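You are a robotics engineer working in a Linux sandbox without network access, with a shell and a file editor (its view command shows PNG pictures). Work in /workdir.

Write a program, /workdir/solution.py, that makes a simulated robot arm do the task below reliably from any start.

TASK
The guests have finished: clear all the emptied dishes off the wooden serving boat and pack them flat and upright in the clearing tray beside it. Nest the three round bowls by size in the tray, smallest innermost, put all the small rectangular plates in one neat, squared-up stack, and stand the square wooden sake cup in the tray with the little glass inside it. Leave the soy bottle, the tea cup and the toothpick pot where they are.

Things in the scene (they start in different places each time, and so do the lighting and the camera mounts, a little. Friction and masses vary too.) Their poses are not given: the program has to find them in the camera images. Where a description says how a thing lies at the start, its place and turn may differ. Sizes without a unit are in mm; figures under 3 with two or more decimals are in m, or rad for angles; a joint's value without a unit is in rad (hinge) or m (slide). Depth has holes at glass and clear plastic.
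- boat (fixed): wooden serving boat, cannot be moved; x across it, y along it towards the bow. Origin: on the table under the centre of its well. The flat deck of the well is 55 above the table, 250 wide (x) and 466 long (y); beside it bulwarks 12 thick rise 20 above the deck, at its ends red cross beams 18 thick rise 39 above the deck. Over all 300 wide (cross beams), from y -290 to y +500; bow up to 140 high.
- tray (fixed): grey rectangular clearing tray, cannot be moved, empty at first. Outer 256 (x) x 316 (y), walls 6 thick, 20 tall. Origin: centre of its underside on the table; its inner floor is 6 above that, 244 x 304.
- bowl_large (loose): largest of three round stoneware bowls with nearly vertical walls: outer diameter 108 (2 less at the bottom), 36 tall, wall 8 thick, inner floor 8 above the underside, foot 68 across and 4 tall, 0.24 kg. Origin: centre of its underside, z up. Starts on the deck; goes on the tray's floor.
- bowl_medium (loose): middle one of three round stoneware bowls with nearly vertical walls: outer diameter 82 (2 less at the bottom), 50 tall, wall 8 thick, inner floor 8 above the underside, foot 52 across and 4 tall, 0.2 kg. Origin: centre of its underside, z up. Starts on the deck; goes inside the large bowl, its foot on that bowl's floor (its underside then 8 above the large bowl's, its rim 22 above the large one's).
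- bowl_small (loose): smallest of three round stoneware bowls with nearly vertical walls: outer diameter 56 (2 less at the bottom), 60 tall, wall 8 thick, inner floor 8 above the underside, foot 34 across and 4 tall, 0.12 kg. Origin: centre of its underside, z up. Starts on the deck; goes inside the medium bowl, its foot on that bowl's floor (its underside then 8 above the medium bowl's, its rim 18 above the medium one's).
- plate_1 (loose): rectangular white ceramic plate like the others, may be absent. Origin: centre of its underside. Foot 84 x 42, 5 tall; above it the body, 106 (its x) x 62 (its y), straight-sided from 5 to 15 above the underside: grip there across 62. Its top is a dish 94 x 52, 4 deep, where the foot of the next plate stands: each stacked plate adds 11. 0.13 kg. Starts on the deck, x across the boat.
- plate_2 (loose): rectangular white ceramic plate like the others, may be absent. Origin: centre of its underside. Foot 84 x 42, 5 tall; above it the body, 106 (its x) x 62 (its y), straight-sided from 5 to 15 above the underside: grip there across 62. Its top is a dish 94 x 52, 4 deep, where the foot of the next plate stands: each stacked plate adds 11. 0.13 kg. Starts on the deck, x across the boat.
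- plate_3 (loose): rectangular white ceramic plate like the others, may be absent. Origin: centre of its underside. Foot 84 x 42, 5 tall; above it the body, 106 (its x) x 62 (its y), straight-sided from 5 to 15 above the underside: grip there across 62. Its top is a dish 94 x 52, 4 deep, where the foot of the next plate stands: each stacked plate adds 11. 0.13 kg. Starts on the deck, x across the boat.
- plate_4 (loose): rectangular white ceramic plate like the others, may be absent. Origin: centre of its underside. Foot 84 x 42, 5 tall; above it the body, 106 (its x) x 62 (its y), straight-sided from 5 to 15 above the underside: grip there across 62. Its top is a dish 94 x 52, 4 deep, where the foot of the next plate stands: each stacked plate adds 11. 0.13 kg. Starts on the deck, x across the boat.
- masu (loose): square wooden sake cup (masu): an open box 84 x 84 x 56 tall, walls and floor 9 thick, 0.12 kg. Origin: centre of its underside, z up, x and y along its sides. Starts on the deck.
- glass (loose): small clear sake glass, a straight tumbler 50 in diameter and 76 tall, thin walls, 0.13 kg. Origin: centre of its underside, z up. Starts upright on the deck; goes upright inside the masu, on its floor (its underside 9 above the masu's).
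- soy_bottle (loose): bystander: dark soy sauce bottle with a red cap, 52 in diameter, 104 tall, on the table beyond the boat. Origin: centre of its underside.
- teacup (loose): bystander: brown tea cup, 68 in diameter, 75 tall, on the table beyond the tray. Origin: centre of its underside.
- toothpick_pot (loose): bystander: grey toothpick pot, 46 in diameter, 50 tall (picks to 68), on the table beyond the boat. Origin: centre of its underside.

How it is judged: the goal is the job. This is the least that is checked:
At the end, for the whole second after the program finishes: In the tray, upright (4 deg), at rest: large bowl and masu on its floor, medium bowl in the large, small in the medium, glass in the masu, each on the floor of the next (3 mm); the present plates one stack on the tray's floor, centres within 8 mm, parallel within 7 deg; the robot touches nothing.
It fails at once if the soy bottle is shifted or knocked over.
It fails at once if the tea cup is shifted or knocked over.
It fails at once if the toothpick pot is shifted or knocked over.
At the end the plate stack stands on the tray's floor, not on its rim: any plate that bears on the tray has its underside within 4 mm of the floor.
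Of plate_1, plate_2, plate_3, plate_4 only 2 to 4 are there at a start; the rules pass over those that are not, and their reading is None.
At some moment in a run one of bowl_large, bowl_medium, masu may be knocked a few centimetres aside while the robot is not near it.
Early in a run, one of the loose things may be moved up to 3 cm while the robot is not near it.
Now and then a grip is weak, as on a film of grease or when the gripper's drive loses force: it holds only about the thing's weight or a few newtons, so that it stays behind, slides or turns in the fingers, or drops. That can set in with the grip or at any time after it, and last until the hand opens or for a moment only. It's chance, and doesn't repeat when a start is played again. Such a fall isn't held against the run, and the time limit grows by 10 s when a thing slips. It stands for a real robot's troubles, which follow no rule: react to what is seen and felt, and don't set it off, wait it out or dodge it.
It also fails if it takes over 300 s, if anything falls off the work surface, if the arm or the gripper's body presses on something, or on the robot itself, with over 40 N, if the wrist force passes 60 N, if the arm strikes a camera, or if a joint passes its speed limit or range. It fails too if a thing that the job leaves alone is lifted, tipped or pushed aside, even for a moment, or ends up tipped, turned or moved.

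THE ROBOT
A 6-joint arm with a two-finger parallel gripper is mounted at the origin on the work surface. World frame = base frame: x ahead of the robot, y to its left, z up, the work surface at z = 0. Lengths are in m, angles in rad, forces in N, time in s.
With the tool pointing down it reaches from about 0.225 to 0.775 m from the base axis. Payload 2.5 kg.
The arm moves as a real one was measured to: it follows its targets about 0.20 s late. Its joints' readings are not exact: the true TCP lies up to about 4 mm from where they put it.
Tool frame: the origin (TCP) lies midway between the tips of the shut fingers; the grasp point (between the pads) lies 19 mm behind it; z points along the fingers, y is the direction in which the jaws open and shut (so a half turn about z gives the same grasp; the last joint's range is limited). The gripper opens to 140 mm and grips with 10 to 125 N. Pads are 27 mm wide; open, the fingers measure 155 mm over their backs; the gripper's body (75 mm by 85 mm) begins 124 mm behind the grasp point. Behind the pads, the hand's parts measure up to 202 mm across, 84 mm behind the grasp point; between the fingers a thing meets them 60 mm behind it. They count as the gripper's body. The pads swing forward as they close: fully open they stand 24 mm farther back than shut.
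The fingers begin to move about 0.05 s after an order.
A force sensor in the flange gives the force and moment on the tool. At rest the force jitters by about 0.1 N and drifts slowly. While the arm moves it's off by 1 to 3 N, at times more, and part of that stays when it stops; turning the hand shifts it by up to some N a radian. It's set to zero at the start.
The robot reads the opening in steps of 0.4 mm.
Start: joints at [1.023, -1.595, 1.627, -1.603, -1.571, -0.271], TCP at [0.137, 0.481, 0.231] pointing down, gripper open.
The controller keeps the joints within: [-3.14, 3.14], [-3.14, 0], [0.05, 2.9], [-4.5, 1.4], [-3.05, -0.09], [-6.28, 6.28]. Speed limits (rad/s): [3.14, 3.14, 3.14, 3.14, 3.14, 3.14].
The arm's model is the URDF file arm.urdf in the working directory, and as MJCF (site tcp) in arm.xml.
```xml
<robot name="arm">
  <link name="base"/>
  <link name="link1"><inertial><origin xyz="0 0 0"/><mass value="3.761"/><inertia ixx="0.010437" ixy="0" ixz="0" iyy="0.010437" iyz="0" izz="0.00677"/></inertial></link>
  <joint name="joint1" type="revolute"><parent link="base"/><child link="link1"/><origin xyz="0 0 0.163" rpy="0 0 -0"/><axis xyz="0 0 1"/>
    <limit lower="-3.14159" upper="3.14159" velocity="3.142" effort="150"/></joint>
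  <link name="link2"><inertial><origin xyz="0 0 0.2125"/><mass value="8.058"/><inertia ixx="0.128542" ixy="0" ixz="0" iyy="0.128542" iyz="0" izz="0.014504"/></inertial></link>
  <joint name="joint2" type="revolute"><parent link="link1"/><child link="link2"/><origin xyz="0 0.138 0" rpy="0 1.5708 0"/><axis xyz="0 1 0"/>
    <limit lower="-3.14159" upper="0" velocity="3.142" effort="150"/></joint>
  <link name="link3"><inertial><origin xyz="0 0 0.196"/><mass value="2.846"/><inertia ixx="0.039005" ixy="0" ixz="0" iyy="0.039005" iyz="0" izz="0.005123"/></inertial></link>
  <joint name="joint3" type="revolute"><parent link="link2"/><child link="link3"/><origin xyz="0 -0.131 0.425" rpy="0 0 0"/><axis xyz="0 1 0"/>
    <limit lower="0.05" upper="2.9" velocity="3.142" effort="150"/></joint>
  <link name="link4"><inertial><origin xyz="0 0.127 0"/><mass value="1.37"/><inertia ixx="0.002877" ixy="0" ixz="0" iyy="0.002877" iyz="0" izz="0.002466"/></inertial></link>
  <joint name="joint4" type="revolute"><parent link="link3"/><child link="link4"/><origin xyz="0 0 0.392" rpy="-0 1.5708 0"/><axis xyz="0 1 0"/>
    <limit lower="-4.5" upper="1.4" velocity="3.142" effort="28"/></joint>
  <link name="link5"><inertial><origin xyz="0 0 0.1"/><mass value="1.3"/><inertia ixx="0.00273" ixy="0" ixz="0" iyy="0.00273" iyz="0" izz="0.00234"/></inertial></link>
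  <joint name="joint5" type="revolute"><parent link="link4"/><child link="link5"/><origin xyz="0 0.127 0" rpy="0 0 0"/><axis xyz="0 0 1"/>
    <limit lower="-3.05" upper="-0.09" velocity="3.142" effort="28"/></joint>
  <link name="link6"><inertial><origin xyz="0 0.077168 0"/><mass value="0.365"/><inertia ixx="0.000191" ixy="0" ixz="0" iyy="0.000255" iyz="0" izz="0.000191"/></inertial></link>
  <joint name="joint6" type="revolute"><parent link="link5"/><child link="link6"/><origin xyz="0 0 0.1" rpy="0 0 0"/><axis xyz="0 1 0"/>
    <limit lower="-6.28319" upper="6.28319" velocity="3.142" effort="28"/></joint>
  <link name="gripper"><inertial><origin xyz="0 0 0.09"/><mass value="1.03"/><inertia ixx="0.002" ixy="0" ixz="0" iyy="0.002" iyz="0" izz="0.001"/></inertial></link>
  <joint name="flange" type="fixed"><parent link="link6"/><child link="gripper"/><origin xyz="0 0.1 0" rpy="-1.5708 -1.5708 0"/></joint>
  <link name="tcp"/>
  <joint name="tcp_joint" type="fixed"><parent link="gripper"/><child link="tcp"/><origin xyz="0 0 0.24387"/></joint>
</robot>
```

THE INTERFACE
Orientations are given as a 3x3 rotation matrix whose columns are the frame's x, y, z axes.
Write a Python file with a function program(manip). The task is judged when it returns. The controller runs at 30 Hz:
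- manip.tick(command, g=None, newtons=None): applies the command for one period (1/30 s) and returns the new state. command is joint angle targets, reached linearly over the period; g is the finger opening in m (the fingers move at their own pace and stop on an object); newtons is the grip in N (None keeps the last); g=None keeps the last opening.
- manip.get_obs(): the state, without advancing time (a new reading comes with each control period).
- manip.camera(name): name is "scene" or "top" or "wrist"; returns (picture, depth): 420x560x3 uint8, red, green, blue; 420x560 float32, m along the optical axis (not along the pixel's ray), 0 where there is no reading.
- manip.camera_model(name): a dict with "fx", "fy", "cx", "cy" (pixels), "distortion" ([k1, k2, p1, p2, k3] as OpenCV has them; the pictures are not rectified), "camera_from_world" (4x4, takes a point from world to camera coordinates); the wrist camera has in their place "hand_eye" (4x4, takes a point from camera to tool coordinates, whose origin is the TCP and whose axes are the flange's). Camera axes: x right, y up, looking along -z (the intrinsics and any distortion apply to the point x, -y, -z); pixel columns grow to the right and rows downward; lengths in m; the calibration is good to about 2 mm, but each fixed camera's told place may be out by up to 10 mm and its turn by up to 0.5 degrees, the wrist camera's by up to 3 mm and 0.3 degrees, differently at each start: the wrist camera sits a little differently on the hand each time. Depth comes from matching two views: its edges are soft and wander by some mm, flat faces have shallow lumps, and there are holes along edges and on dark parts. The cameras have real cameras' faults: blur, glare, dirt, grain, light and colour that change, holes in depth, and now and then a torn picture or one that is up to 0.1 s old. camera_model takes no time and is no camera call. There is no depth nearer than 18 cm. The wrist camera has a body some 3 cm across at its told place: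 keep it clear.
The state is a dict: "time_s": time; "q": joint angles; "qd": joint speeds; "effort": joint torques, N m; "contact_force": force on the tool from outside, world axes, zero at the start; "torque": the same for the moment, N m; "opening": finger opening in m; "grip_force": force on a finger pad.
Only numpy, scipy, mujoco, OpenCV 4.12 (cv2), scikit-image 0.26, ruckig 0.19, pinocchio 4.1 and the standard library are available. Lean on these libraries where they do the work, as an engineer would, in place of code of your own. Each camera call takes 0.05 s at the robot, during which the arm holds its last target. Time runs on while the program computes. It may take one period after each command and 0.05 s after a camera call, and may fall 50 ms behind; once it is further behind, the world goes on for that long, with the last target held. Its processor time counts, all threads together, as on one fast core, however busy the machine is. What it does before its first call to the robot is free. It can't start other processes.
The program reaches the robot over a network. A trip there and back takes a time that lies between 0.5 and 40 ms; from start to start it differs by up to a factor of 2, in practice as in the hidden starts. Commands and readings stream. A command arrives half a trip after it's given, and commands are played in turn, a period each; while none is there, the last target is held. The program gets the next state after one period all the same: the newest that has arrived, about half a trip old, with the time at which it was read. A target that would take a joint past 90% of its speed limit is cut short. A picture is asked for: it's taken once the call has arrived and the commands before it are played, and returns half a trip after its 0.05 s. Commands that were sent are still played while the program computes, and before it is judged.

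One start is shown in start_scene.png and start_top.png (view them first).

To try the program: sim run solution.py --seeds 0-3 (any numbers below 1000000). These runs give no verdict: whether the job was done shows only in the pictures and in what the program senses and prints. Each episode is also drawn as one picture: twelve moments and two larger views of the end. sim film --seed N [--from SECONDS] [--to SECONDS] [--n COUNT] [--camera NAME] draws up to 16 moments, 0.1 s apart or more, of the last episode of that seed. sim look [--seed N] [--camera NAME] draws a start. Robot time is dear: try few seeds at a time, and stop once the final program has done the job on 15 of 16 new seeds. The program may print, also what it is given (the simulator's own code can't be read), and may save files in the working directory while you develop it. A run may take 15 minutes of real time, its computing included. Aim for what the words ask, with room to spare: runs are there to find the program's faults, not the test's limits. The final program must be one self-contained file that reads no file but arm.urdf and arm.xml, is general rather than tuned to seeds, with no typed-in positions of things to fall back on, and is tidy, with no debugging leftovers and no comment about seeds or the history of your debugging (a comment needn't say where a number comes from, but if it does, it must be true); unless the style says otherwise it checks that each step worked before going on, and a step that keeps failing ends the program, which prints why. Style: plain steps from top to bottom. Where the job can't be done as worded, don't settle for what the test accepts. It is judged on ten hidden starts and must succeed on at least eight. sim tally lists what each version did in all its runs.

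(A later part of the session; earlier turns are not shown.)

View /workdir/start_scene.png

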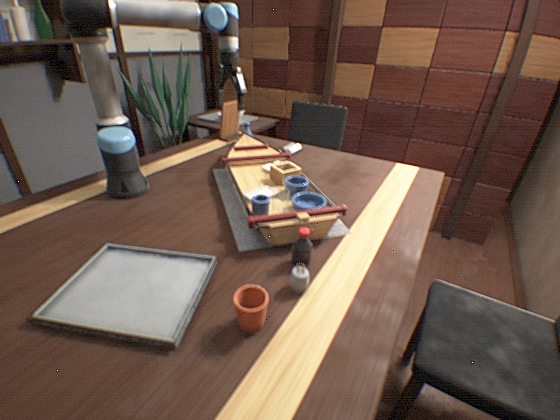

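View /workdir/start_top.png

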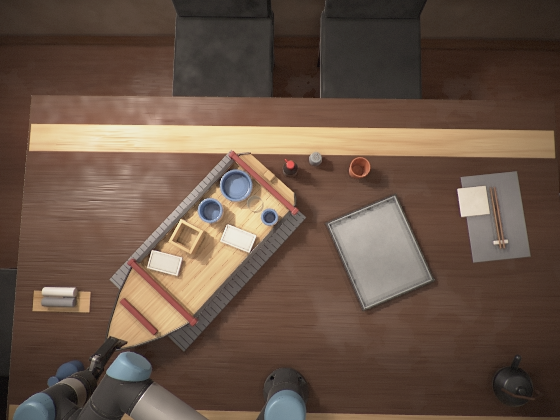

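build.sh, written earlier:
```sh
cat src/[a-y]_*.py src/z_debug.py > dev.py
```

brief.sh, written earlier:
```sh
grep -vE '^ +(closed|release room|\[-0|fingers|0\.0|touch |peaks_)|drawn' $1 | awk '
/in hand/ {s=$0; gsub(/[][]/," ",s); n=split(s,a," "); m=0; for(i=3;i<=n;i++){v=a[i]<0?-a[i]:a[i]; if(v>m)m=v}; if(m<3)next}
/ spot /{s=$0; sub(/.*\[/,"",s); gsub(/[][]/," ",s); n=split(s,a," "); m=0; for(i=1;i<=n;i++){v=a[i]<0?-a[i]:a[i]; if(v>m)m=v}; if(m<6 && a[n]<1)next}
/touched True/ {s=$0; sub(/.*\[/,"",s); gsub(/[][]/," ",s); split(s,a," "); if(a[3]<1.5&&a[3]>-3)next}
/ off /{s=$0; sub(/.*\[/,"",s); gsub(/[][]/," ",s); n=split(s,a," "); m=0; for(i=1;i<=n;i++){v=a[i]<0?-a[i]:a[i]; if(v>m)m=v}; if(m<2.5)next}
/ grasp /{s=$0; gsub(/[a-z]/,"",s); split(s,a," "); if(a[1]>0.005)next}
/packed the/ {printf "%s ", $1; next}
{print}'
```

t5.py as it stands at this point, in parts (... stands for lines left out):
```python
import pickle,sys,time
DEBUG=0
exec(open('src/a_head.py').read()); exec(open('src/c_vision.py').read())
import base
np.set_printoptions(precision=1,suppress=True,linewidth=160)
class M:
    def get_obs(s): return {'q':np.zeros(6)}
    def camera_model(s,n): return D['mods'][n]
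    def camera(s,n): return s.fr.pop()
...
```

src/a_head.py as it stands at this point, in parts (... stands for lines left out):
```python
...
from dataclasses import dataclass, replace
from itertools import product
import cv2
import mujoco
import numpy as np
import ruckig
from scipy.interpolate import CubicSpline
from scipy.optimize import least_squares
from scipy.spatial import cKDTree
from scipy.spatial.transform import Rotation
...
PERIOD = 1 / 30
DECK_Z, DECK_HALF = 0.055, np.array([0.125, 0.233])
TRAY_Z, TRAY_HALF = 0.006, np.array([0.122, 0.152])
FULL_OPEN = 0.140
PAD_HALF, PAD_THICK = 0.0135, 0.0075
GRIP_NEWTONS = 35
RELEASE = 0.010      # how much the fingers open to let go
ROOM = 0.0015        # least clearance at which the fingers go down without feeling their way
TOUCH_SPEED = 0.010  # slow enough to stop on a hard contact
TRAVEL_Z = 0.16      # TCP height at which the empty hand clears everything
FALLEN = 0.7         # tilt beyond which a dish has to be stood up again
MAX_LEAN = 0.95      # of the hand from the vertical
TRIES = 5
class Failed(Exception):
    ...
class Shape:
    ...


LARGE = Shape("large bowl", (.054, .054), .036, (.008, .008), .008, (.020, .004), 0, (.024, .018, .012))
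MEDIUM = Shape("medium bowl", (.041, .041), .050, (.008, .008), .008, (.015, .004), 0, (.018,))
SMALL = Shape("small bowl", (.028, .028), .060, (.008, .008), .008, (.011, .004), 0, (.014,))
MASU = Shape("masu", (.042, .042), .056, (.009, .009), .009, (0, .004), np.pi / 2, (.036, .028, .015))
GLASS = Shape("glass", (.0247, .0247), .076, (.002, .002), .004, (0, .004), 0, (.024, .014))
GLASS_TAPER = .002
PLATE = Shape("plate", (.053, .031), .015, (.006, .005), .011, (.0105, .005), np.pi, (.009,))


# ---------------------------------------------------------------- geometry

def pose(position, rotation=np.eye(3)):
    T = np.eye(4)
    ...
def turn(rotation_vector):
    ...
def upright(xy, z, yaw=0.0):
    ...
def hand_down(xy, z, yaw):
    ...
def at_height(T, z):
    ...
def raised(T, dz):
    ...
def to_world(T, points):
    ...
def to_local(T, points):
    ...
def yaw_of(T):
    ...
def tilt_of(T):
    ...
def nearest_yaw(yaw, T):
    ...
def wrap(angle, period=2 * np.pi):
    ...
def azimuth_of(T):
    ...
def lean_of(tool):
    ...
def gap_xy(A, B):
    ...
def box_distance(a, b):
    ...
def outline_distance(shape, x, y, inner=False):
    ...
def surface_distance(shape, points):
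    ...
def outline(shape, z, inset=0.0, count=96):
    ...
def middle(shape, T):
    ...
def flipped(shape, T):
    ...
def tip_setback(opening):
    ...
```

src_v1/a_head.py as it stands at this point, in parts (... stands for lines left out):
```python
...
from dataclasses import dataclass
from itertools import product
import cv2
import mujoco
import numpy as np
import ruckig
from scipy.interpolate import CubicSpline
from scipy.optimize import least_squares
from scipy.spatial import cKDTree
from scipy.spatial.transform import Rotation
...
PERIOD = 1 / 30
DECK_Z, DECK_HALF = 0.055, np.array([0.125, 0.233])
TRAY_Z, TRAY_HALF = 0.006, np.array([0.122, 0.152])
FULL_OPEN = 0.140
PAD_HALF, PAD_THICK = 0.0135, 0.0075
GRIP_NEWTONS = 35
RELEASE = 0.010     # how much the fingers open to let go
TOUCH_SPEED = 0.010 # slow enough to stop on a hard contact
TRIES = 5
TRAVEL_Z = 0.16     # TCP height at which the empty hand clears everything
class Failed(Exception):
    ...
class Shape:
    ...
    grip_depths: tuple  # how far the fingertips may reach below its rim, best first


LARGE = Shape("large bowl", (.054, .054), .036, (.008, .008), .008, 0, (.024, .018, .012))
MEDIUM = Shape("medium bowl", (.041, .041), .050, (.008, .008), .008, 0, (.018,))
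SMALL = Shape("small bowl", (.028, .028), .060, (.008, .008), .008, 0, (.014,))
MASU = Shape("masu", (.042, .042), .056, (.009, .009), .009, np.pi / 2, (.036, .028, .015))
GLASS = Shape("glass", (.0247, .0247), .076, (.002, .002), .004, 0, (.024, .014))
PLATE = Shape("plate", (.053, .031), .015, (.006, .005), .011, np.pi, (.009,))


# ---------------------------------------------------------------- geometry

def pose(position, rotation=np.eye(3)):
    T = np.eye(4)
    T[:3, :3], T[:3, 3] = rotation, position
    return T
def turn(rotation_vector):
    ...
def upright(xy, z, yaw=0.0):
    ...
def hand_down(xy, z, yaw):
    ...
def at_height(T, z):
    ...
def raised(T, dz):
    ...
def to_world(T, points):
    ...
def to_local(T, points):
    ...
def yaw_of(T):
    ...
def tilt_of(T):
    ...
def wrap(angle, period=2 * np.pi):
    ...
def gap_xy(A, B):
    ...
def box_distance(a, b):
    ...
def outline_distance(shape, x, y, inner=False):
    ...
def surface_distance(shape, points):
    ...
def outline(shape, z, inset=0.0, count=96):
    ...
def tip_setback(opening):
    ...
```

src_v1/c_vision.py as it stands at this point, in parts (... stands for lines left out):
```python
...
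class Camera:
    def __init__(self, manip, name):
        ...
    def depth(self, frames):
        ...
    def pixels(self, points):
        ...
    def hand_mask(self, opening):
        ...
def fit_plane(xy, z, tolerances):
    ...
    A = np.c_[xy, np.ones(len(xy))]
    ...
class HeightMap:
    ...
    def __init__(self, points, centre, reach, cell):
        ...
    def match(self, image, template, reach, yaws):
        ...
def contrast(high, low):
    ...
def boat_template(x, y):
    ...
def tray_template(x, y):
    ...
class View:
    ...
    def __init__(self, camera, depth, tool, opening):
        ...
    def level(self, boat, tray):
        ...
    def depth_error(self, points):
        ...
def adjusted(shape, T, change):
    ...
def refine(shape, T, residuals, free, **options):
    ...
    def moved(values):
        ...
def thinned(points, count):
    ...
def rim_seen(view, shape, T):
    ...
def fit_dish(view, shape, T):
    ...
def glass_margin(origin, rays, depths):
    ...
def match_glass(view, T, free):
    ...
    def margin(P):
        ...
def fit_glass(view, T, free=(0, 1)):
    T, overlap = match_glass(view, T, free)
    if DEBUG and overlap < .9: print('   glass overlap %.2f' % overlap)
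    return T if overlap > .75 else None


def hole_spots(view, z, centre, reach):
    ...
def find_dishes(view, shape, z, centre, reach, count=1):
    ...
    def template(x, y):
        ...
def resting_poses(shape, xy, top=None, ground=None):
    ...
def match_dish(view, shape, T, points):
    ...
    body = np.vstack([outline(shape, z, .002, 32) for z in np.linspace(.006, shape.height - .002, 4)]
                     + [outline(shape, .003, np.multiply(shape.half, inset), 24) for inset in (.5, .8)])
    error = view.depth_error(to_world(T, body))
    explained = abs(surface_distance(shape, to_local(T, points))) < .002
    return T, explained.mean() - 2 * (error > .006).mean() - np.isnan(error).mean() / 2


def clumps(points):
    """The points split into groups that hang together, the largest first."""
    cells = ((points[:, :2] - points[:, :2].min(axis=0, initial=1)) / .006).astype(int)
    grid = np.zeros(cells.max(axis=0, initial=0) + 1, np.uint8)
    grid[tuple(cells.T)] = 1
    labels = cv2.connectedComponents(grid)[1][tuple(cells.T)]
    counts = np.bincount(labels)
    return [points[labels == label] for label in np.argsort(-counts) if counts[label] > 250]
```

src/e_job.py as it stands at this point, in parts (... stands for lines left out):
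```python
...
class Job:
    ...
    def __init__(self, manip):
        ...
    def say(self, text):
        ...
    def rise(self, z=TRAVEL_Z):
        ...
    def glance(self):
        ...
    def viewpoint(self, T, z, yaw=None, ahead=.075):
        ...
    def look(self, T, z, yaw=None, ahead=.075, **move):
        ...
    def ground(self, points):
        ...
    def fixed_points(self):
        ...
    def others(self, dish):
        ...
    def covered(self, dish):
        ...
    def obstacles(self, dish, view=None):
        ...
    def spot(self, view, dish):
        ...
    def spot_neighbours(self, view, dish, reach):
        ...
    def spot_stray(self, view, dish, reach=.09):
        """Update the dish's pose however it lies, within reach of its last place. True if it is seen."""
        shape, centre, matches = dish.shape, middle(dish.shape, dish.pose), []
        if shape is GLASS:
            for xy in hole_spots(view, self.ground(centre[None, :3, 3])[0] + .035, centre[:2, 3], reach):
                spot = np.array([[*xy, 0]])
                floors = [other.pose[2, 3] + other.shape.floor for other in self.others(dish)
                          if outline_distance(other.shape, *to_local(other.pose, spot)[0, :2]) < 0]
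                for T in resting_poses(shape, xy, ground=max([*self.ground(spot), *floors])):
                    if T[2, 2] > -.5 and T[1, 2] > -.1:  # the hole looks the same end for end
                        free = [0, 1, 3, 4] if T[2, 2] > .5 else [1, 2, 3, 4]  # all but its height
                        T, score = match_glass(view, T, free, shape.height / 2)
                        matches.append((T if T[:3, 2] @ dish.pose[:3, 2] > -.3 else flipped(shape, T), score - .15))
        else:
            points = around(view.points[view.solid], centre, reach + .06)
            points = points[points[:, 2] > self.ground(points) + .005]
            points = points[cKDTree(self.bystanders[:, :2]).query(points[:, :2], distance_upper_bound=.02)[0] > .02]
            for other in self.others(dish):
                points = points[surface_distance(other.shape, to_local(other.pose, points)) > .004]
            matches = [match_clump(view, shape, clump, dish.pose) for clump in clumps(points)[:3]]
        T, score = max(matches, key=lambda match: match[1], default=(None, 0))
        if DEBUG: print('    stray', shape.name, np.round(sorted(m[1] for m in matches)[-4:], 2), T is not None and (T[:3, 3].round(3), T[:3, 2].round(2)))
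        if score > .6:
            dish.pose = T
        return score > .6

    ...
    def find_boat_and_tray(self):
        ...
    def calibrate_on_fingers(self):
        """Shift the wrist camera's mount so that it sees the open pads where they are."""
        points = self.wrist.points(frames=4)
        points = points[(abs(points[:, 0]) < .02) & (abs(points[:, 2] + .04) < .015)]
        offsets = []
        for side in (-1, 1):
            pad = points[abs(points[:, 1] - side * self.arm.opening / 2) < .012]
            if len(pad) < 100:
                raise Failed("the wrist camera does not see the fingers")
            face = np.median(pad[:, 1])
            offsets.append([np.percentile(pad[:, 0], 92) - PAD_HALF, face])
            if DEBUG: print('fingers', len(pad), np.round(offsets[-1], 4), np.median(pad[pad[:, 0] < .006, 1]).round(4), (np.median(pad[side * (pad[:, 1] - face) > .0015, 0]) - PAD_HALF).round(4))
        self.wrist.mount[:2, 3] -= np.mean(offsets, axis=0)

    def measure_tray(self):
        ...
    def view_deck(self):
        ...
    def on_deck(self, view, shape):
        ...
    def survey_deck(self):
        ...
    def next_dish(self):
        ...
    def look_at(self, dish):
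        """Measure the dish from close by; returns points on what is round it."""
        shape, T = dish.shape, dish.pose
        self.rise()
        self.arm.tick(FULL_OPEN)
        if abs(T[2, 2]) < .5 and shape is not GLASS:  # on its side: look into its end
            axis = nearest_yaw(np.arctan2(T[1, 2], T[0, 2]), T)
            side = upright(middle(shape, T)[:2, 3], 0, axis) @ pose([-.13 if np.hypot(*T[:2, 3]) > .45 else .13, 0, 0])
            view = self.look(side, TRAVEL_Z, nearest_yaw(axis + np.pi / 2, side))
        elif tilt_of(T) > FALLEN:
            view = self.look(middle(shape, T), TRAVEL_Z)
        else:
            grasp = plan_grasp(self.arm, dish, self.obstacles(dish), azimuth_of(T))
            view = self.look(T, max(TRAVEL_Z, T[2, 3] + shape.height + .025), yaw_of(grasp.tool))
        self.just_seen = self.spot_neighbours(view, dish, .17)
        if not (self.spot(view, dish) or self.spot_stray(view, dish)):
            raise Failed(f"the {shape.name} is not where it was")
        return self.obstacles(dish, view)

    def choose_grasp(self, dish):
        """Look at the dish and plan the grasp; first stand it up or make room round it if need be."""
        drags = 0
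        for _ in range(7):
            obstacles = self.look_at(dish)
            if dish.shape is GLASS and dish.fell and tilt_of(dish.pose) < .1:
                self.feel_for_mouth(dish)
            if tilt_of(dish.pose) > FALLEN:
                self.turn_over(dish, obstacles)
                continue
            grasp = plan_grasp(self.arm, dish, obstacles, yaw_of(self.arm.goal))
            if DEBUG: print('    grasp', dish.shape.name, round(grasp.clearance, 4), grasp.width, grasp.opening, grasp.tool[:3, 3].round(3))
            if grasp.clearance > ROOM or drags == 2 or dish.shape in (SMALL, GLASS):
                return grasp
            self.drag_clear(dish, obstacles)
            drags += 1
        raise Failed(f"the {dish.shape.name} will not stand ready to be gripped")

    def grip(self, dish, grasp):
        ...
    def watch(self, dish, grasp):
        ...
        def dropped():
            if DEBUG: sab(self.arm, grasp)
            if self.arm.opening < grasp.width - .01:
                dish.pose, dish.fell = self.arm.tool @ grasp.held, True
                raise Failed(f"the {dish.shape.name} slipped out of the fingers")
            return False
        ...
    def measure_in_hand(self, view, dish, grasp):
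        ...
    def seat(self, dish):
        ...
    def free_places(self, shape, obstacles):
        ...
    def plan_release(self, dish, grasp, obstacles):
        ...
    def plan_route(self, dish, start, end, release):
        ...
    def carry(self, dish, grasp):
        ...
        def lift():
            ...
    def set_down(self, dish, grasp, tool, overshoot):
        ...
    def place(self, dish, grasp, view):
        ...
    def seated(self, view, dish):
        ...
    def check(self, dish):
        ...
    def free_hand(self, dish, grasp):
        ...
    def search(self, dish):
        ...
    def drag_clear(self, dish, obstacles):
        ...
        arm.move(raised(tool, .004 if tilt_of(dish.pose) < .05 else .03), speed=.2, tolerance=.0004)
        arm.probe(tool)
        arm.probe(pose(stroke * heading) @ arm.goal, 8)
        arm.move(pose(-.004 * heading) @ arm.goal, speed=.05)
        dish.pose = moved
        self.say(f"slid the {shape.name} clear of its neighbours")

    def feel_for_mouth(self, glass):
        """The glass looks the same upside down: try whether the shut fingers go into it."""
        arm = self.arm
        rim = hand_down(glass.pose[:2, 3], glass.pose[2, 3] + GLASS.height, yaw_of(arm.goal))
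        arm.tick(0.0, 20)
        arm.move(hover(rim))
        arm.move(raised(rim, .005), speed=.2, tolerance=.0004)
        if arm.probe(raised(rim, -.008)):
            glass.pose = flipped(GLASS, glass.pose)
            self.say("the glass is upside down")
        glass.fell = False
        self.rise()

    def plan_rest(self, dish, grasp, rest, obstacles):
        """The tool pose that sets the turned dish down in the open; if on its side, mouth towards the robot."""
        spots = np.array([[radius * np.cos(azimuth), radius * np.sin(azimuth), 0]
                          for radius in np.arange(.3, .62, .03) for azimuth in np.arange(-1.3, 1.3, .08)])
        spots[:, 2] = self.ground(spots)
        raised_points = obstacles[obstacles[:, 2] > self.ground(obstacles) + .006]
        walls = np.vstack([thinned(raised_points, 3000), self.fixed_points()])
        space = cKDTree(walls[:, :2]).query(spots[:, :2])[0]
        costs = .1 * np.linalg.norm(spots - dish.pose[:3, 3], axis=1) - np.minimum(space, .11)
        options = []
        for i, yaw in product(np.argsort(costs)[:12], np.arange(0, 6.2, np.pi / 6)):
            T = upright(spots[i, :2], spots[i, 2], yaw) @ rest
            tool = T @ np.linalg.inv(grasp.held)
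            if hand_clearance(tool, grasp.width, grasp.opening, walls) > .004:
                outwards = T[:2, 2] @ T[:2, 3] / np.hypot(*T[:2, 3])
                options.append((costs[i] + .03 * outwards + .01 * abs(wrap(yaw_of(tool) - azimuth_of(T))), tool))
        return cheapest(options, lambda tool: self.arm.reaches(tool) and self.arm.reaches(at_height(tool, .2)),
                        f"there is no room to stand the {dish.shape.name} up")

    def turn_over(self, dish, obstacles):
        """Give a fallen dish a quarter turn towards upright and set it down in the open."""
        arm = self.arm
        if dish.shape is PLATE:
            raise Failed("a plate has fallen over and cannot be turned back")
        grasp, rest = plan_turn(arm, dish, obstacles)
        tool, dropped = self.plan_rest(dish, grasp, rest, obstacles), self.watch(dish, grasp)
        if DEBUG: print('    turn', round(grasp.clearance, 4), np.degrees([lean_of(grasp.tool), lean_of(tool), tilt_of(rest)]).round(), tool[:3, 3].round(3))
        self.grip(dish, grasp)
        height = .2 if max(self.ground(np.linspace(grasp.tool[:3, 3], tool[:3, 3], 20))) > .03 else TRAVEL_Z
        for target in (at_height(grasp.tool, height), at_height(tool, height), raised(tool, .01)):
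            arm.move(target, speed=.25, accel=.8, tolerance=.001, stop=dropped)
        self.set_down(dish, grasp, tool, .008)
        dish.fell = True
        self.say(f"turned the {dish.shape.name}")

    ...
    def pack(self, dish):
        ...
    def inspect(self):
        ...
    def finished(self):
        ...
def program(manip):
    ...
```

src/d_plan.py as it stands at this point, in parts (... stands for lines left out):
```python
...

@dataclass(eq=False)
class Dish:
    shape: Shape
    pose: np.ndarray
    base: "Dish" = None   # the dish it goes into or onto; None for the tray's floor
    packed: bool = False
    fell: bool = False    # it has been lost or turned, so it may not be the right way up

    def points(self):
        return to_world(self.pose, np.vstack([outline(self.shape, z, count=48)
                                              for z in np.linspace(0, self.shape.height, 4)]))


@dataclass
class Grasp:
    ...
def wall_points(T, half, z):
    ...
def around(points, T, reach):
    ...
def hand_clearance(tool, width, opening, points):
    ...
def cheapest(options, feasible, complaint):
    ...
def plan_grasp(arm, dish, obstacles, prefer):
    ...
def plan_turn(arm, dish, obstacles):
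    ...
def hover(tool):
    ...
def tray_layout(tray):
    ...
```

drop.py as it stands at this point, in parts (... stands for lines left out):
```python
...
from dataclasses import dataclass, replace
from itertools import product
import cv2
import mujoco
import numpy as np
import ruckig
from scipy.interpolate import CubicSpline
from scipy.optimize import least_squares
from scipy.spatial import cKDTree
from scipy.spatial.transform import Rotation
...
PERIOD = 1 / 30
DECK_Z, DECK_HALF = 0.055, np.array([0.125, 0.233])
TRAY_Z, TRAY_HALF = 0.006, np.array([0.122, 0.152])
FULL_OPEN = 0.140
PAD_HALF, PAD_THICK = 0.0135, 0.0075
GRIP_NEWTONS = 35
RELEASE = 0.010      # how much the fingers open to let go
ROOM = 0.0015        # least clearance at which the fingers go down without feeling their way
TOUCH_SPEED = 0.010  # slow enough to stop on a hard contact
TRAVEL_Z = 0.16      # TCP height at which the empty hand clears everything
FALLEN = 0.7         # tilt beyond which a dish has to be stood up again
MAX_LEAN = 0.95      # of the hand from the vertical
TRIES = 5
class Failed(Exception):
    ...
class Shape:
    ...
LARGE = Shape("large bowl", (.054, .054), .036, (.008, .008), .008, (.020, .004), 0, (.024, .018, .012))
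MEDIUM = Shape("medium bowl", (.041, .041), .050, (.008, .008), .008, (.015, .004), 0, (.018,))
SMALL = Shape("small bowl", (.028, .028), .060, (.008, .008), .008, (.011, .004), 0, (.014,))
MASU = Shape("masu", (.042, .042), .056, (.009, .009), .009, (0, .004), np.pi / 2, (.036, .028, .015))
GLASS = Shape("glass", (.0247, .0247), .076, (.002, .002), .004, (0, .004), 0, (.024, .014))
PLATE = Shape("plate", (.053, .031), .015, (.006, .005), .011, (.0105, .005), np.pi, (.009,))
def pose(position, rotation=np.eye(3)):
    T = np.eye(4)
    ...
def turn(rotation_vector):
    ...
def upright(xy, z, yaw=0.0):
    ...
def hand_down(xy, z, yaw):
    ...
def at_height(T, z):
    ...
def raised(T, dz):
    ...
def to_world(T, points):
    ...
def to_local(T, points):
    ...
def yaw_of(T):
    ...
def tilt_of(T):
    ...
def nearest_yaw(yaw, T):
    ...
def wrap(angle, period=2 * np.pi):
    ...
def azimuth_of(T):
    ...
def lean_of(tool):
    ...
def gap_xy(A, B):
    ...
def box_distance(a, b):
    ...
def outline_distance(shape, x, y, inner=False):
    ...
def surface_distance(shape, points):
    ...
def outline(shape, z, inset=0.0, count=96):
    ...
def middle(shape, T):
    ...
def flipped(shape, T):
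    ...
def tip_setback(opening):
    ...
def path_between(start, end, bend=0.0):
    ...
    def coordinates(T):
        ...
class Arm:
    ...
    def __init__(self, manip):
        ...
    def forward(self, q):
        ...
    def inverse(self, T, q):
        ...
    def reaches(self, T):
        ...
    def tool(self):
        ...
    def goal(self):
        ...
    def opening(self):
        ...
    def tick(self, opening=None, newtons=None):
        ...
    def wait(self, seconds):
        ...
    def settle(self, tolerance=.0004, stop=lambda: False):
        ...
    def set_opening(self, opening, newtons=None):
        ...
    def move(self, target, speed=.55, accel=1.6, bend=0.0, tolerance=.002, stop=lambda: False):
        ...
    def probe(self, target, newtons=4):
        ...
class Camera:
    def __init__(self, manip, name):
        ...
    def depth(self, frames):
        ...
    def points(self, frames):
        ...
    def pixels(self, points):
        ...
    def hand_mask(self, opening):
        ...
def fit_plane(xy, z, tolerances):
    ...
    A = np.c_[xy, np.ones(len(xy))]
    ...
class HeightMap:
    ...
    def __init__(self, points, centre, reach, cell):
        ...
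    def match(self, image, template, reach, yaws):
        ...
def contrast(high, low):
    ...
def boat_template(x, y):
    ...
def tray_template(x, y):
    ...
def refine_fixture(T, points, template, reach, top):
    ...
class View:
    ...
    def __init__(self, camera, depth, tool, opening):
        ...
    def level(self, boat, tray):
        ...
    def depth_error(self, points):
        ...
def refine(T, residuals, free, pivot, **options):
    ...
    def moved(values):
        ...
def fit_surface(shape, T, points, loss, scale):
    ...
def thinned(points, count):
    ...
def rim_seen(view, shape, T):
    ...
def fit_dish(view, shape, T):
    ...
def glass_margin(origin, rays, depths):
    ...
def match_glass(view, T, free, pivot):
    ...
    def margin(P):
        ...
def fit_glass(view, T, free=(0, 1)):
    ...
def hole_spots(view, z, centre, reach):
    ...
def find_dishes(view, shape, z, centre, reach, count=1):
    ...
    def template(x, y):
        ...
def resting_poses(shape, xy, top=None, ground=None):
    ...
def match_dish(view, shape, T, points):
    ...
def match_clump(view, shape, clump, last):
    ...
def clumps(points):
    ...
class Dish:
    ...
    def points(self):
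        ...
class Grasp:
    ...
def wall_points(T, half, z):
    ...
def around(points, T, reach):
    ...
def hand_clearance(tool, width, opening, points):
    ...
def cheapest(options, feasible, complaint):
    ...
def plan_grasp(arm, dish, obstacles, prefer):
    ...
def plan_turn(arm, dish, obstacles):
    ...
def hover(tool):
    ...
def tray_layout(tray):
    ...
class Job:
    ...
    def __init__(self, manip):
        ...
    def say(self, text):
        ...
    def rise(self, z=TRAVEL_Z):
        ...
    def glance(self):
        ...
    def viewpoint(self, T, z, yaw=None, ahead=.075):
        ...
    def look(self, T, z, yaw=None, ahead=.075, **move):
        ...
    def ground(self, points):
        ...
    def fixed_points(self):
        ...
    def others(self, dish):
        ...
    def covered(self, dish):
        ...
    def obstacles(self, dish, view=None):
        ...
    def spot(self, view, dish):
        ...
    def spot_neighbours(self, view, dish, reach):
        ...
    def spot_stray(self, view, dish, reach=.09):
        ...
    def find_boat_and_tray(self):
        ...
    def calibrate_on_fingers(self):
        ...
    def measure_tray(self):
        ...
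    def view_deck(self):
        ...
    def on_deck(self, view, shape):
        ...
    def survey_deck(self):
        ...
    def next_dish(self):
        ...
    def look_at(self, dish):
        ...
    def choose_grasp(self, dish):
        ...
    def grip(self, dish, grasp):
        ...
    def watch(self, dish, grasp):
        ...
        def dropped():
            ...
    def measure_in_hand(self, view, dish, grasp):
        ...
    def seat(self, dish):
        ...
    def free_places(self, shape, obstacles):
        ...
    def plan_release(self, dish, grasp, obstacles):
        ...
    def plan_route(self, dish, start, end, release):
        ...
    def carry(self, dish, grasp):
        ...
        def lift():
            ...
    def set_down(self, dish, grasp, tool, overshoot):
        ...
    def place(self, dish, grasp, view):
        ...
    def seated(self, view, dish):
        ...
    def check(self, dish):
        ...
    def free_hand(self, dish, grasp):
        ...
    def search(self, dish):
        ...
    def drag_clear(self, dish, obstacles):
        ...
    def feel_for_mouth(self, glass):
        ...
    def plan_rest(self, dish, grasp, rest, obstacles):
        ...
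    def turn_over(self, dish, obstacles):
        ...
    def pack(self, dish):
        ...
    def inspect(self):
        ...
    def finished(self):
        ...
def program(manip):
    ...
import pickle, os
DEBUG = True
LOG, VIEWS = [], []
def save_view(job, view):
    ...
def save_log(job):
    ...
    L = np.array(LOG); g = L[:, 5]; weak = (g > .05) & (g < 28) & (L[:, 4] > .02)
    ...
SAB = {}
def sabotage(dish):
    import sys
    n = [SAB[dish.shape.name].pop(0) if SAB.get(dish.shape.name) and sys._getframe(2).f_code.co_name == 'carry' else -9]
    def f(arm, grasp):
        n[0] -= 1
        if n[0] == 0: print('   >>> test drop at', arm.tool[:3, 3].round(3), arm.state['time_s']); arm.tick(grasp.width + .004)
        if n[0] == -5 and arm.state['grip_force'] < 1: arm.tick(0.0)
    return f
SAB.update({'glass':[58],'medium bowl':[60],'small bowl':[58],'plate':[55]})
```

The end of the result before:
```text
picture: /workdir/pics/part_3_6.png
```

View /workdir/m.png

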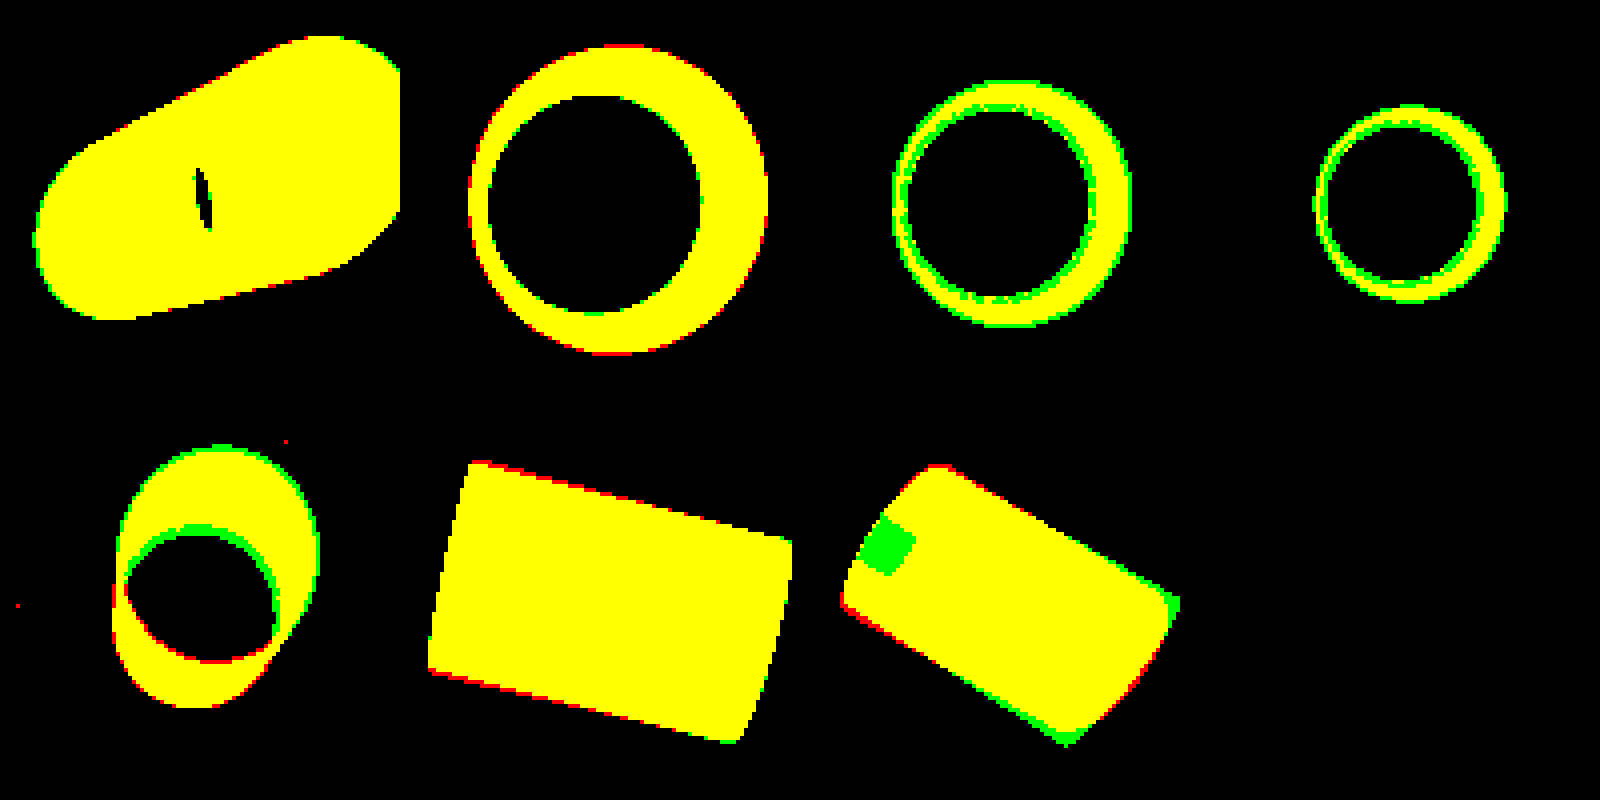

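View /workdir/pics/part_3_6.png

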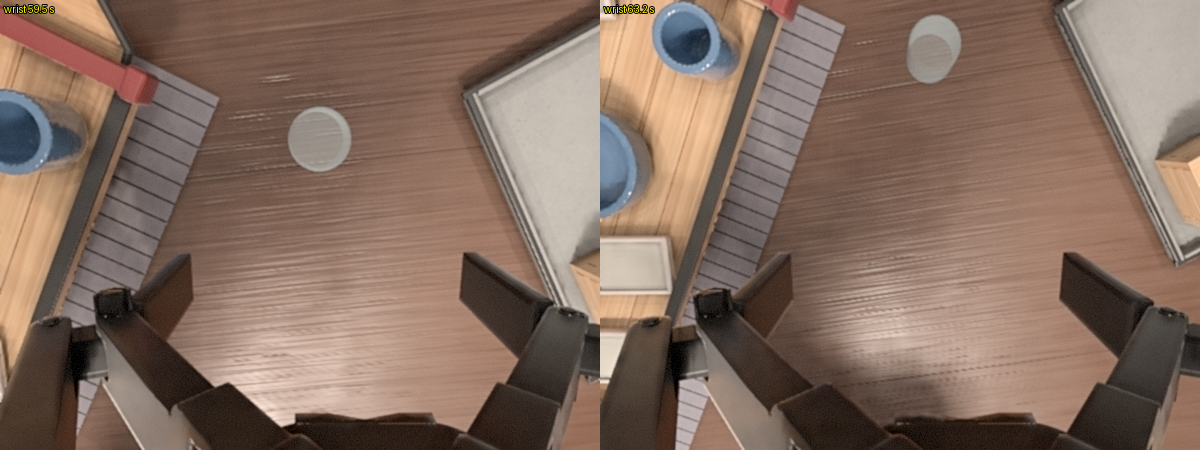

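```bash
cd /workdir; cat > t13.py <<'E'
exec(open('off.py').read())
DEBUG=0; V=load('r473_415'); W={}
for i in (2,7,8,9,10,11,12,13):
    W[i]=mk(V[i])
    if i!=8: W[i].level(job.boat,job.tray)
L=[d for d in V[11-1]['dishes'] if d[0]=='glass'][0][1]; U=find_dishes(W[7],GLASS,.055,job.boat[:2,3],.3)[0]
L=match_glass(W[10],L,[0,1,2,3,4],.038)[0]; L=at_height(L,.025)
held=pose([0,0,.076-.024-tip_setback(.05)],np.diag([1.,-1,-1]))
for R,wall,GLASS_TAPER in [(.025,.0003,.0015),(.025,.0001,.0018),(.0249,.0005,.0012),(.025,.0,.002)]:
    GLASS=replace(GLASS,half=(R,R),wall=(wall,wall)); print(R,wall,GLASS_TAPER,end=': ')
    for i,T,fr in ((2,U,[0,1]),(7,U,[0,1]),(11,upright((.556,-.102),0),[0,1]),(13,upright((.556,-.102),0),[0,1]),(10,L,[0,1,2,3,4]),(9,L,[0,1,2,3,4])):
        print(i,'%.3f/%.3f'%tuple(match_glass(W[i],P,fr,.038)[1] for P in (T,flipped(GLASS,T))),end='  ')
    w=W[8]; T,s=match_glass(w,w.tool@held,range(5),.076); print(((np.linalg.inv(w.tool)@T)-held)[:3,3]*1000,round(s,3))
E
OMP_NUM_THREADS=1 python3 t13.py
```

```text
0.025 0.0003 0.0015: 2 0.970/0.945  7 0.957/0.644  11 0.630/0.854  13 0.765/0.947  10 0.973/0.980  9 0.973/0.991  [-0.1  0.3  2. ] 0.956
0.025 0.0001 0.0018: 2 0.969/0.940  7 0.963/0.577  11 0.625/0.788  13 0.744/0.958  10 0.968/0.976  9 0.972/0.987  [0.5 0.1 0.2] 0.949
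0.0249 0.0005 0.0012: 2 0.971/0.953  7 0.978/0.689  11 0.637/0.875  13 0.781/0.942  10 0.976/0.983  9 0.977/0.995  [-0.3  0.3  2.4] 0.968
0.025 0.0 0.002: 2 0.967/0.937  7 0.968/0.537  11 0.615/0.721  13 0.738/0.952  10 0.964/0.971  9 0.967/0.986  [ 1.   0.  -1.6] 0.943
```

```bash
cd /workdir; python3 - <<'E'
exec(open('ed.py').read())
f='src/e_job.py'
sub('src/a_head.py',"GLASS_TAPER = .002\n","","(.0247, .0247), .076, (.002, .002)","(.025, .025), .076, (.0004, .0004)",
"np.pi, (.009,))\n","np.pi, (.009,))\nGLASS_TAPER = .0014  # in the depth picture the glass's wall is a thin cone, this much narrower at the bottom\n")
sub('src/c_vision.py',"overlap > .75","overlap > .8")
between(f,"    def feel_for_mouth","    def plan_rest","")
sub(f,'''            if dish.shape is GLASS and dish.fell and tilt_of(dish.pose) < .1:
                self.feel_for_mouth(dish)
''','',"dish.pose, dish.fell = self.arm.tool @ grasp.held, True","dish.pose = self.arm.tool @ grasp.held","        dish.fell = True\n","",
"if abs(T[2, 2]) < .5 and shape is not GLASS:","if abs(T[2, 2]) < .5:",
"            if DEBUG: print('fingers'","            if 0: print('fingers'")
between(f,"                for T in resting_poses(shape, xy, ground","        else:\n            points = around","                matches.append(match_hole(view, xy, max([*self.ground(spot), *floors])))\n")
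sub('src/d_plan.py',"    fell: bool = False    # it has been lost or turned, so it may not be the right way up\n","")
sub('src/c_vision.py',"def clumps(",'''def match_hole(view, xy, ground):
    """The best pose and score for the glass as the hole at xy, standing or lying on the ground."""
    def match(T):
        free = [0, 1, 3, 4] if abs(T[2, 2]) > .5 else [1, 2, 3, 4]  # all but its height
        return match_glass(view, T, free, GLASS.height / 2)

    starts = [T for T in resting_poses(GLASS, xy, ground=ground) if T[2, 2] > -.5 and T[1, 2] > -.1]
    best, _ = max(map(match, starts), key=lambda match: match[1])
    if DEBUG: print('      ends', match(best)[1], match(flipped(GLASS, best))[1])
    T, overlap = max(match(best), match(flipped(GLASS, best)), key=lambda match: match[1])
    return T, overlap - .1


def clumps(''')
E
sh build.sh; (cat dev.py; echo "SAB.update({'glass':[58],'medium bowl':[60],'small bowl':[58],'plate':[55]})") > drop.py; sim run drop.py --seeds 6,9 > out.txt; sh brief.sh out.txt
```

```text
seed 6: ran (67.58 s, 12.76 s of it while the program computed)
  peaks (forces smoothed over 0.04 s; joint_speed as a share of its limit): {'wrist_N': 20.62, 'joint_speed': 0.68}
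  printed:
    yaw 1.0004477100445983 6
      13.0 s  found the bowls, the masu, the glass and 3 plates
      22.4 s  the masu slipped out of the fingers
        spot large bowl [11.6 45.8 -0. ] 0.1
        spot medium bowl [ 0.8 28.  -0. ] 0.1
          clump 5929 [(np.float64(0.95), [0.0, 0.0, 1.0]), (np.float64(0.95), [-0.0, 0.0, 1.0]), (np.float64(0.91), [0.0, 0.0, 1.0]), (np.float64(0.36), [-0.0, 0.0, 1.0]), (np.float64(0.32), [-0.0, 0.0, 1.0])]
          clump 2279 [(np.float64(0.69), [-0.2, 0.1, -1.0]), (np.float64(0.67), [-0.9, -0.4, 0.2]), (np.float64(0.67), [-0.1, -1.0, -0.1]), (np.float64(0.64), [-0.9, -0.4, 0.2]), (np.float64(0.63), [-0.7, 0.7, 0.3])]
          clump 356 [(np.float64(1.0), [-0.6, -0.8, -0.0]), (np.float64(1.0), [0.6, 0.8, 0.0]), (np.float64(0.9), [1.0, -0.3, 0.0]), (np.float64(0.88), [-0.0, 1.0, 0.0]), (np.float64(0.88), [-0.7, -0.7, -0.0])]
        stray masu [0.69 0.95 1.  ] (array([ 0.254,  0.704, -0.036]), array([-0.64, -0.77, -0.03]))
          clump 1384 [(np.float64(1.01), [-0.1, -1.0, -0.0]), (np.float64(1.0), [-0.0, 0.0, -1.0]), (np.float64(1.0), [-0.0, 0.0, -1.0]), (np.float64(1.0), [-0.0, 0.0, -1.0]), (np.float64(1.0), [0.0, 1.0, 0.0])]
        stray masu [1.01] (array([ 0.273,  0.707, -0.036]), array([-0.1 , -0.99, -0.02]))
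        turn -0.0134 [ 1.  0. 90.] [0.287 0.089 0.026]
      32.4 s  there is no room for the fingers beside the masu
          clump 912 [(np.float64(1.01), [-0.1, -1.0, 0.0]), (np.float64(1.0), [-0.0, -0.0, -1.0]), (np.float64(1.0), [-0.0, -0.0, -1.0]), (np.float64(1.0), [-0.0, -0.0, -1.0]), (np.float64(1.0), [0.3, 1.0, -0.0])]
          clump 661 [(np.float64(0.88), [0.1, 1.0, 0.0]), (np.float64(0.86), [-0.8, -0.6, -0.0]), (np.float64(0.85), [-0.1, -1.0, -0.0]), (np.float64(0.74), [1.0, 0.2, 0.0]), (np.float64(0.73), [0.1, -1.0, -0.0])]
          clump 320 [(np.float64(0.78), [-1.0, -0.0, 0.0]), (np.float64(0.73), [1.0, 0.0, -0.0]), (np.float64(0.71), [0.5, 0.9, -0.0]), (np.float64(0.7), [1.0, 0.0, -0.0]), (np.float64(0.7), [1.0, 0.0, -0.0])]
        stray masu [0.78 0.88 1.01] (array([ 0.273,  0.706, -0.036]), array([-0.08, -1.  ,  0.01]))
          clump 1448 [(np.float64(1.01), [0.1, -1.0, -0.0]), (np.float64(1.0), [0.0, 0.0, -1.0]), (np.float64(1.0), [0.0, 0.0, -1.0]), (np.float64(1.0), [0.0, 0.0, -1.0]), (np.float64(1.0), [0.6, 0.8, 0.0])]
        stray masu [1.01] (array([ 0.271,  0.709, -0.036]), array([ 0.09, -1.  , -0.02]))
        turn -0.0124 [ 1.  0. 90.] [0.287 0.089 0.026]
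      42.6 s  there is no room for the fingers beside the masu
          clump 864 [(np.float64(1.01), [0.1, -1.0, -0.0]), (np.float64(1.0), [-0.0, 0.0, -1.0]), (np.float64(1.0), [-0.0, 0.0, -1.0]), (np.float64(1.0), [-0.0, -0.0, -1.0]), (np.float64(1.0), [0.6, 0.8, -0.0])]
          clump 668 [(np.float64(0.88), [0.6, 0.8, -0.0]), (np.float64(0.85), [-0.6, -0.8, 0.0]), (np.float64(0.77), [0.9, 0.3, -0.0]), (np.float64(0.74), [-0.6, -0.8, 0.0]), (np.float64(0.73), [-0.3, 0.9, -0.0])]
          clump 374 [(np.float64(0.82), [-1.0, -0.0, 0.0]), (np.float64(0.77), [-0.0, 1.0, -0.0]), (np.float64(0.73), [1.0, 0.0, -0.0]), (np.float64(0.73), [1.0, 0.0, -0.0]), (np.float64(0.7), [1.0, 0.0, -0.0])]
        stray masu [0.82 0.88 1.01] (array([ 0.27 ,  0.712, -0.036]), array([ 0.13, -0.99, -0.  ]))
          clump 1473 [(np.float64(1.01), [-0.0, -1.0, -0.0]), (np.float64(1.0), [0.0, -0.0, -1.0]), (np.float64(1.0), [0.0, -0.0, -1.0]), (np.float64(1.0), [0.0, -0.0, -1.0]), (np.float64(1.0), [0.1, 1.0, -0.0])]
        stray masu [1.01] (array([ 0.273,  0.706, -0.036]), array([-0.02, -1.  , -0.  ]))
        turn -0.0128 [ 0.  0. 90.] [0.287 0.089 0.026]
      52.3 s  there is no room for the fingers beside the masu
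          clump 877 [(np.float64(1.01), [0.0, -1.0, 0.0]), (np.float64(1.0), [-0.0, -0.0, -1.0]), (np.float64(1.0), [-0.0, -0.0, -1.0]), (np.float64(1.0), [-0.0, -0.0, -1.0]), (np.float64(1.0), [0.7, 0.8, -0.0])]
          clump 667 [(np.float64(0.83), [-0.9, -0.5, 0.0]), (np.float64(0.81), [0.9, 0.5, -0.0]), (np.float64(0.79), [0.5, -0.9, 0.0]), (np.float64(0.79), [-0.5, 0.9, -0.0]), (np.float64(0.77), [0.5, -0.9, 0.0])]
          clump 317 [(np.float64(0.78), [-0.0, 1.0, -0.0]), (np.float64(0.77), [-0.0, 1.0, -0.0]), (np.float64(0.73), [1.0, 0.0, 0.0]), (np.float64(0.7), [0.0, -1.0, 0.0]), (np.float64(0.7), [1.0, 0.0, 0.0])]
        stray masu [0.78 0.83 1.01] (array([ 0.272,  0.708, -0.036]), array([ 0., -1.,  0.]))
          clump 1482 [(np.float64(1.01), [-0.1, -1.0, -0.0]), (np.float64(1.0), [0.0, 0.0, -1.0]), (np.float64(1.0), [0.0, 0.0, -1.0]), (np.float64(1.0), [0.0, 0.0, -1.0]), (np.float64(1.0), [0.7, 0.7, 0.0])]
        stray masu [1.01] (array([ 0.274,  0.708, -0.036]), array([-0.05, -1.  , -0.01]))
        turn -0.0127 [ 1.  0. 90.] [0.287 0.089 0.026]
      62.5 s  there is no room for the fingers beside the masu
          clump 896 [(np.float64(1.01), [-0.1, -1.0, -0.0]), (np.float64(1.0), [-0.0, 0.0, -1.0]), (np.float64(1.0), [-0.0, 0.0, -1.0]), (np.float64(1.0), [-0.0, 0.0, -1.0]), (np.float64(1.0), [0.6, 0.8, 0.0])]
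          clump 640 [(np.float64(0.92), [0.2, 1.0, -0.0]), (np.float64(0.89), [-0.2, -1.0, 0.0]), (np.float64(0.78), [-0.4, 0.9, -0.0]), (np.float64(0.76), [-0.9, 0.4, 0.0]), (np.float64(0.75), [-1.0, 0.2, -0.0])]
          clump 292 [(np.float64(0.77), [0.0, 1.0, -0.0]), (np.float64(0.71), [1.0, -0.0, 0.0]), (np.float64(0.7), [-0.0, -1.0, 0.0]), (np.float64(0.69), [0.0, -1.0, 0.0]), (np.float64(0.67), [-0.5, -0.9, 0.0])]
        stray masu [0.77 0.92 1.01] (array([ 0.273,  0.707, -0.036]), array([-0.08, -1.  , -0.  ]))
      65.3 s  stopped: the masu could not be packed in 5 tries
    saved data/r475_415
    weak 21.9-22.4 force 6.4 opening 0.083
    weak 32.1-32.5 force 4.3 opening 0.096
    weak 42.3-42.6 force 4.9 opening 0.096
    weak 52.0-52.4 force 4.4 opening 0.096
    weak 62.2-62.6 force 5.0 opening 0.096
seed 9: stopped at 300.01 s: out of time (300.01 s, 20.26 s of it while the program computed)
  peaks (forces smoothed over 0.04 s; joint_speed as a share of its limit): {'wrist_N': 24.72, 'joint_speed': 0.68}
  printed:
    yaw 0.9025320782207641 6
      12.2 s  found the bowls, the masu, the glass and 2 plates
30.6        >>> test drop at [0.582 0.11  0.183] 37.8583
      38.2 s  the glass slipped out of the fingers
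          ends 0.9722222222222222 0.9673366834170855
        stray glass [0.87] (array([ 0.318,  0.123, -0.006]), array([0.93, 0.14, 0.34]))
          ends 0.9739551786795881 0.964975845410628
        stray glass [0.87] (array([0.384, 0.111, 0.025]), array([-0.3 ,  0.95,  0.  ]))
        turn 0.0072 [15. 15. 90.] [0.383 0.054 0.014]
      54.3 s  turned the glass
          ends 0.9781453041937389 0.9705882352941176
        stray glass [0.88] (array([0.425, 0.055, 0.023]), array([-1.  ,  0.01,  0.06]))
        turn 0.0285 [ 3.  0. 90.] [0.419 0.025 0.014]
        touched True [0.3 0.  2. ]
      67.2 s  turned the glass
          ends 0.971395213076474 0.9404352806414662
        stray glass [0.87] (array([0.456, 0.025, 0.027]), array([-1.  ,  0.01, -0.07]))
        turn 0.0283 [ 4.  0. 90.] [0.419 0.025 0.014]
        touched True [ 0.1 -0.   2. ]
      80.2 s  turned the glass
          ends 0.9693818601964183 0.9436539556061468
        stray glass [0.87] (array([0.455, 0.025, 0.027]), array([-1.  , -0.  , -0.06]))
        turn 0.0283 [ 3.  0. 90.] [0.419 0.025 0.014]
        touched True [ 0.1 -0.   1.7]
      93.1 s  turned the glass
          ends 0.9728480647024841 0.9405099150141643
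        stray glass [0.87] (array([0.456, 0.025, 0.028]), array([-1.  , -0.  , -0.07]))
        turn 0.0282 [ 4.  0. 90.] [0.419 0.025 0.014]
        touched True [ 0.1 -0.   2.4]
     106.2 s  turned the glass
          ends 0.9723502304147466 0.9411431805319751
        stray glass [0.87] (array([0.455, 0.025, 0.027]), array([-1.  ,  0.  , -0.06]))
        turn 0.028 [ 4.  0. 90.] [0.419 0.025 0.014]
        touched True [ 0.1 -0.   2.3]
     119.1 s  turned the glass
          ends 0.9732558139534884 0.944
        stray glass [0.87] (array([0.455, 0.025, 0.028]), array([-1.  ,  0.  , -0.09]))
        turn 0.0272 [ 5.  0. 90.] [0.419 0.025 0.014]
        touched True [ 0.1 -0.1  2.7]
     132.0 s  turned the glass
     132.0 s  the glass will not stand ready to be gripped
        spot masu [-63.7  53.8  -0.2] 0.5
          ends 0.9781073446327684 0.9532775453277545
        stray glass [0.88] (array([0.455, 0.026, 0.024]), array([-1.  , -0.01, -0.  ]))
          ends 0.9691501746216531 0.9377498572244432
        stray glass [0.87] (array([0.455, 0.025, 0.027]), array([-1.  , -0.  , -0.06]))
        turn 0.0281 [ 3.  0. 90.] [0.419 0.025 0.014]
        touched True [ 0.1 -0.   1.7]
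     147.7 s  turned the glass
          ends 0.9757505773672055 0.9428086070215176
        stray glass [0.88] (array([0.456, 0.025, 0.028]), array([-1.  ,  0.  , -0.07]))
        turn 0.0281 [ 4.  0. 90.] [0.419 0.025 0.014]
        touched True [ 0.1 -0.1  2.1]
     160.8 s  turned the glass
          ends 0.9715942028985507 0.944634703196347
        stray glass [0.87] (array([0.455, 0.025, 0.028]), array([-1.  , -0.  , -0.08]))
        turn 0.0275 [ 5.  0. 90.] [0.419 0.025 0.014]
        touched True [ 0.1 -0.   2.7]
     174.2 s  turned the glass
          ends 0.9745370370370371 0.9426136363636364
        stray glass [0.87] (array([0.455, 0.025, 0.028]), array([-1.  ,  0.  , -0.07]))
        turn 0.0271 [ 4.  0. 90.] [0.419 0.025 0.014]
        touched True [ 0.1 -0.   2.4]
     187.3 s  turned the glass
          ends 0.9698550724637681 0.9486301369863014
        stray glass [0.87] (array([0.455, 0.025, 0.028]), array([-1.  , -0.01, -0.08]))
        turn 0.0279 [ 5.  0. 90.] [0.419 0.025 0.014]
        touched True [ 0.1 -0.1  2.4]
     200.4 s  turned the glass
          ends 0.9728950403690888 0.942242355605889
        stray glass [0.87] (array([0.455, 0.025, 0.028]), array([-1.  , -0.  , -0.07]))
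        turn 0.0279 [ 4.  0. 90.] [0.419 0.025 0.014]
        touched True [ 0.1 -0.   2.4]
     213.5 s  turned the glass
          ends 0.9739583333333334 0.9426136363636364
        stray glass [0.87] (array([0.455, 0.025, 0.028]), array([-1.  ,  0.  , -0.08]))
        turn 0.027 [ 5.  0. 90.] [0.419 0.025 0.014]
        touched True [ 0.1 -0.1  2.7]
     226.5 s  turned the glass
     226.5 s  the glass will not stand ready to be gripped
          ends 0.980405878236529 0.9711876317638791
        stray glass [0.88] (array([0.456, 0.026, 0.025]), array([-1.  , -0.01, -0.01]))
          ends 0.9686411149825784 0.9416141957641672
        stray glass [0.87] (array([0.455, 0.025, 0.027]), array([-1.  , -0.  , -0.07]))
        turn 0.0282 [ 4.  0. 90.] [0.419 0.025 0.014]
        touched True [ 0.1 -0.   2. ]
     242.3 s  turned the glass
          ends 0.9745075318655851 0.9452679589509693
        stray glass [0.87] (array([0.455, 0.025, 0.028]), array([-1.  ,  0.  , -0.08]))
        turn 0.0273 [ 4.  0. 90.] [0.419 0.025 0.014]
        touched True [ 0.1 -0.1  2.4]
     255.4 s  turned the glass
          ends 0.9767981438515081 0.9475484606613455
        stray glass [0.88] (array([0.455, 0.025, 0.028]), array([-1.  ,  0.  , -0.07]))
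        turn 0.0282 [ 4.  0. 90.] [0.419 0.025 0.014]
        touched True [ 0.1 -0.   2.4]
     268.3 s  turned the glass
          ends 0.971627099015634 0.9446662863662293
        stray glass [0.87] (array([0.455, 0.025, 0.027]), array([-1.  , -0.  , -0.07]))
        turn 0.0279 [ 4.  0. 90.] [0.419 0.025 0.014]
        touched True [ 0.1 -0.   2. ]
     281.3 s  turned the glass
          ends 0.9773781902552204 0.944254835039818
        stray glass [0.88] (array([0.455, 0.025, 0.028]), array([-1.  ,  0.  , -0.09]))
        turn 0.0275 [ 5.  0. 90.] [0.419 0.025 0.014]
        touched True [ 0.1 -0.   3. ]
     294.3 s  turned the glass
          ends 0.9676300578034682 0.9470688673875924
        stray glass [0.87] (array([0.454, 0.025, 0.028]), array([-1.  , -0.01, -0.07]))
        turn 0.0277 [ 4.  0. 90.] [0.419 0.025 0.014]
2 run
```

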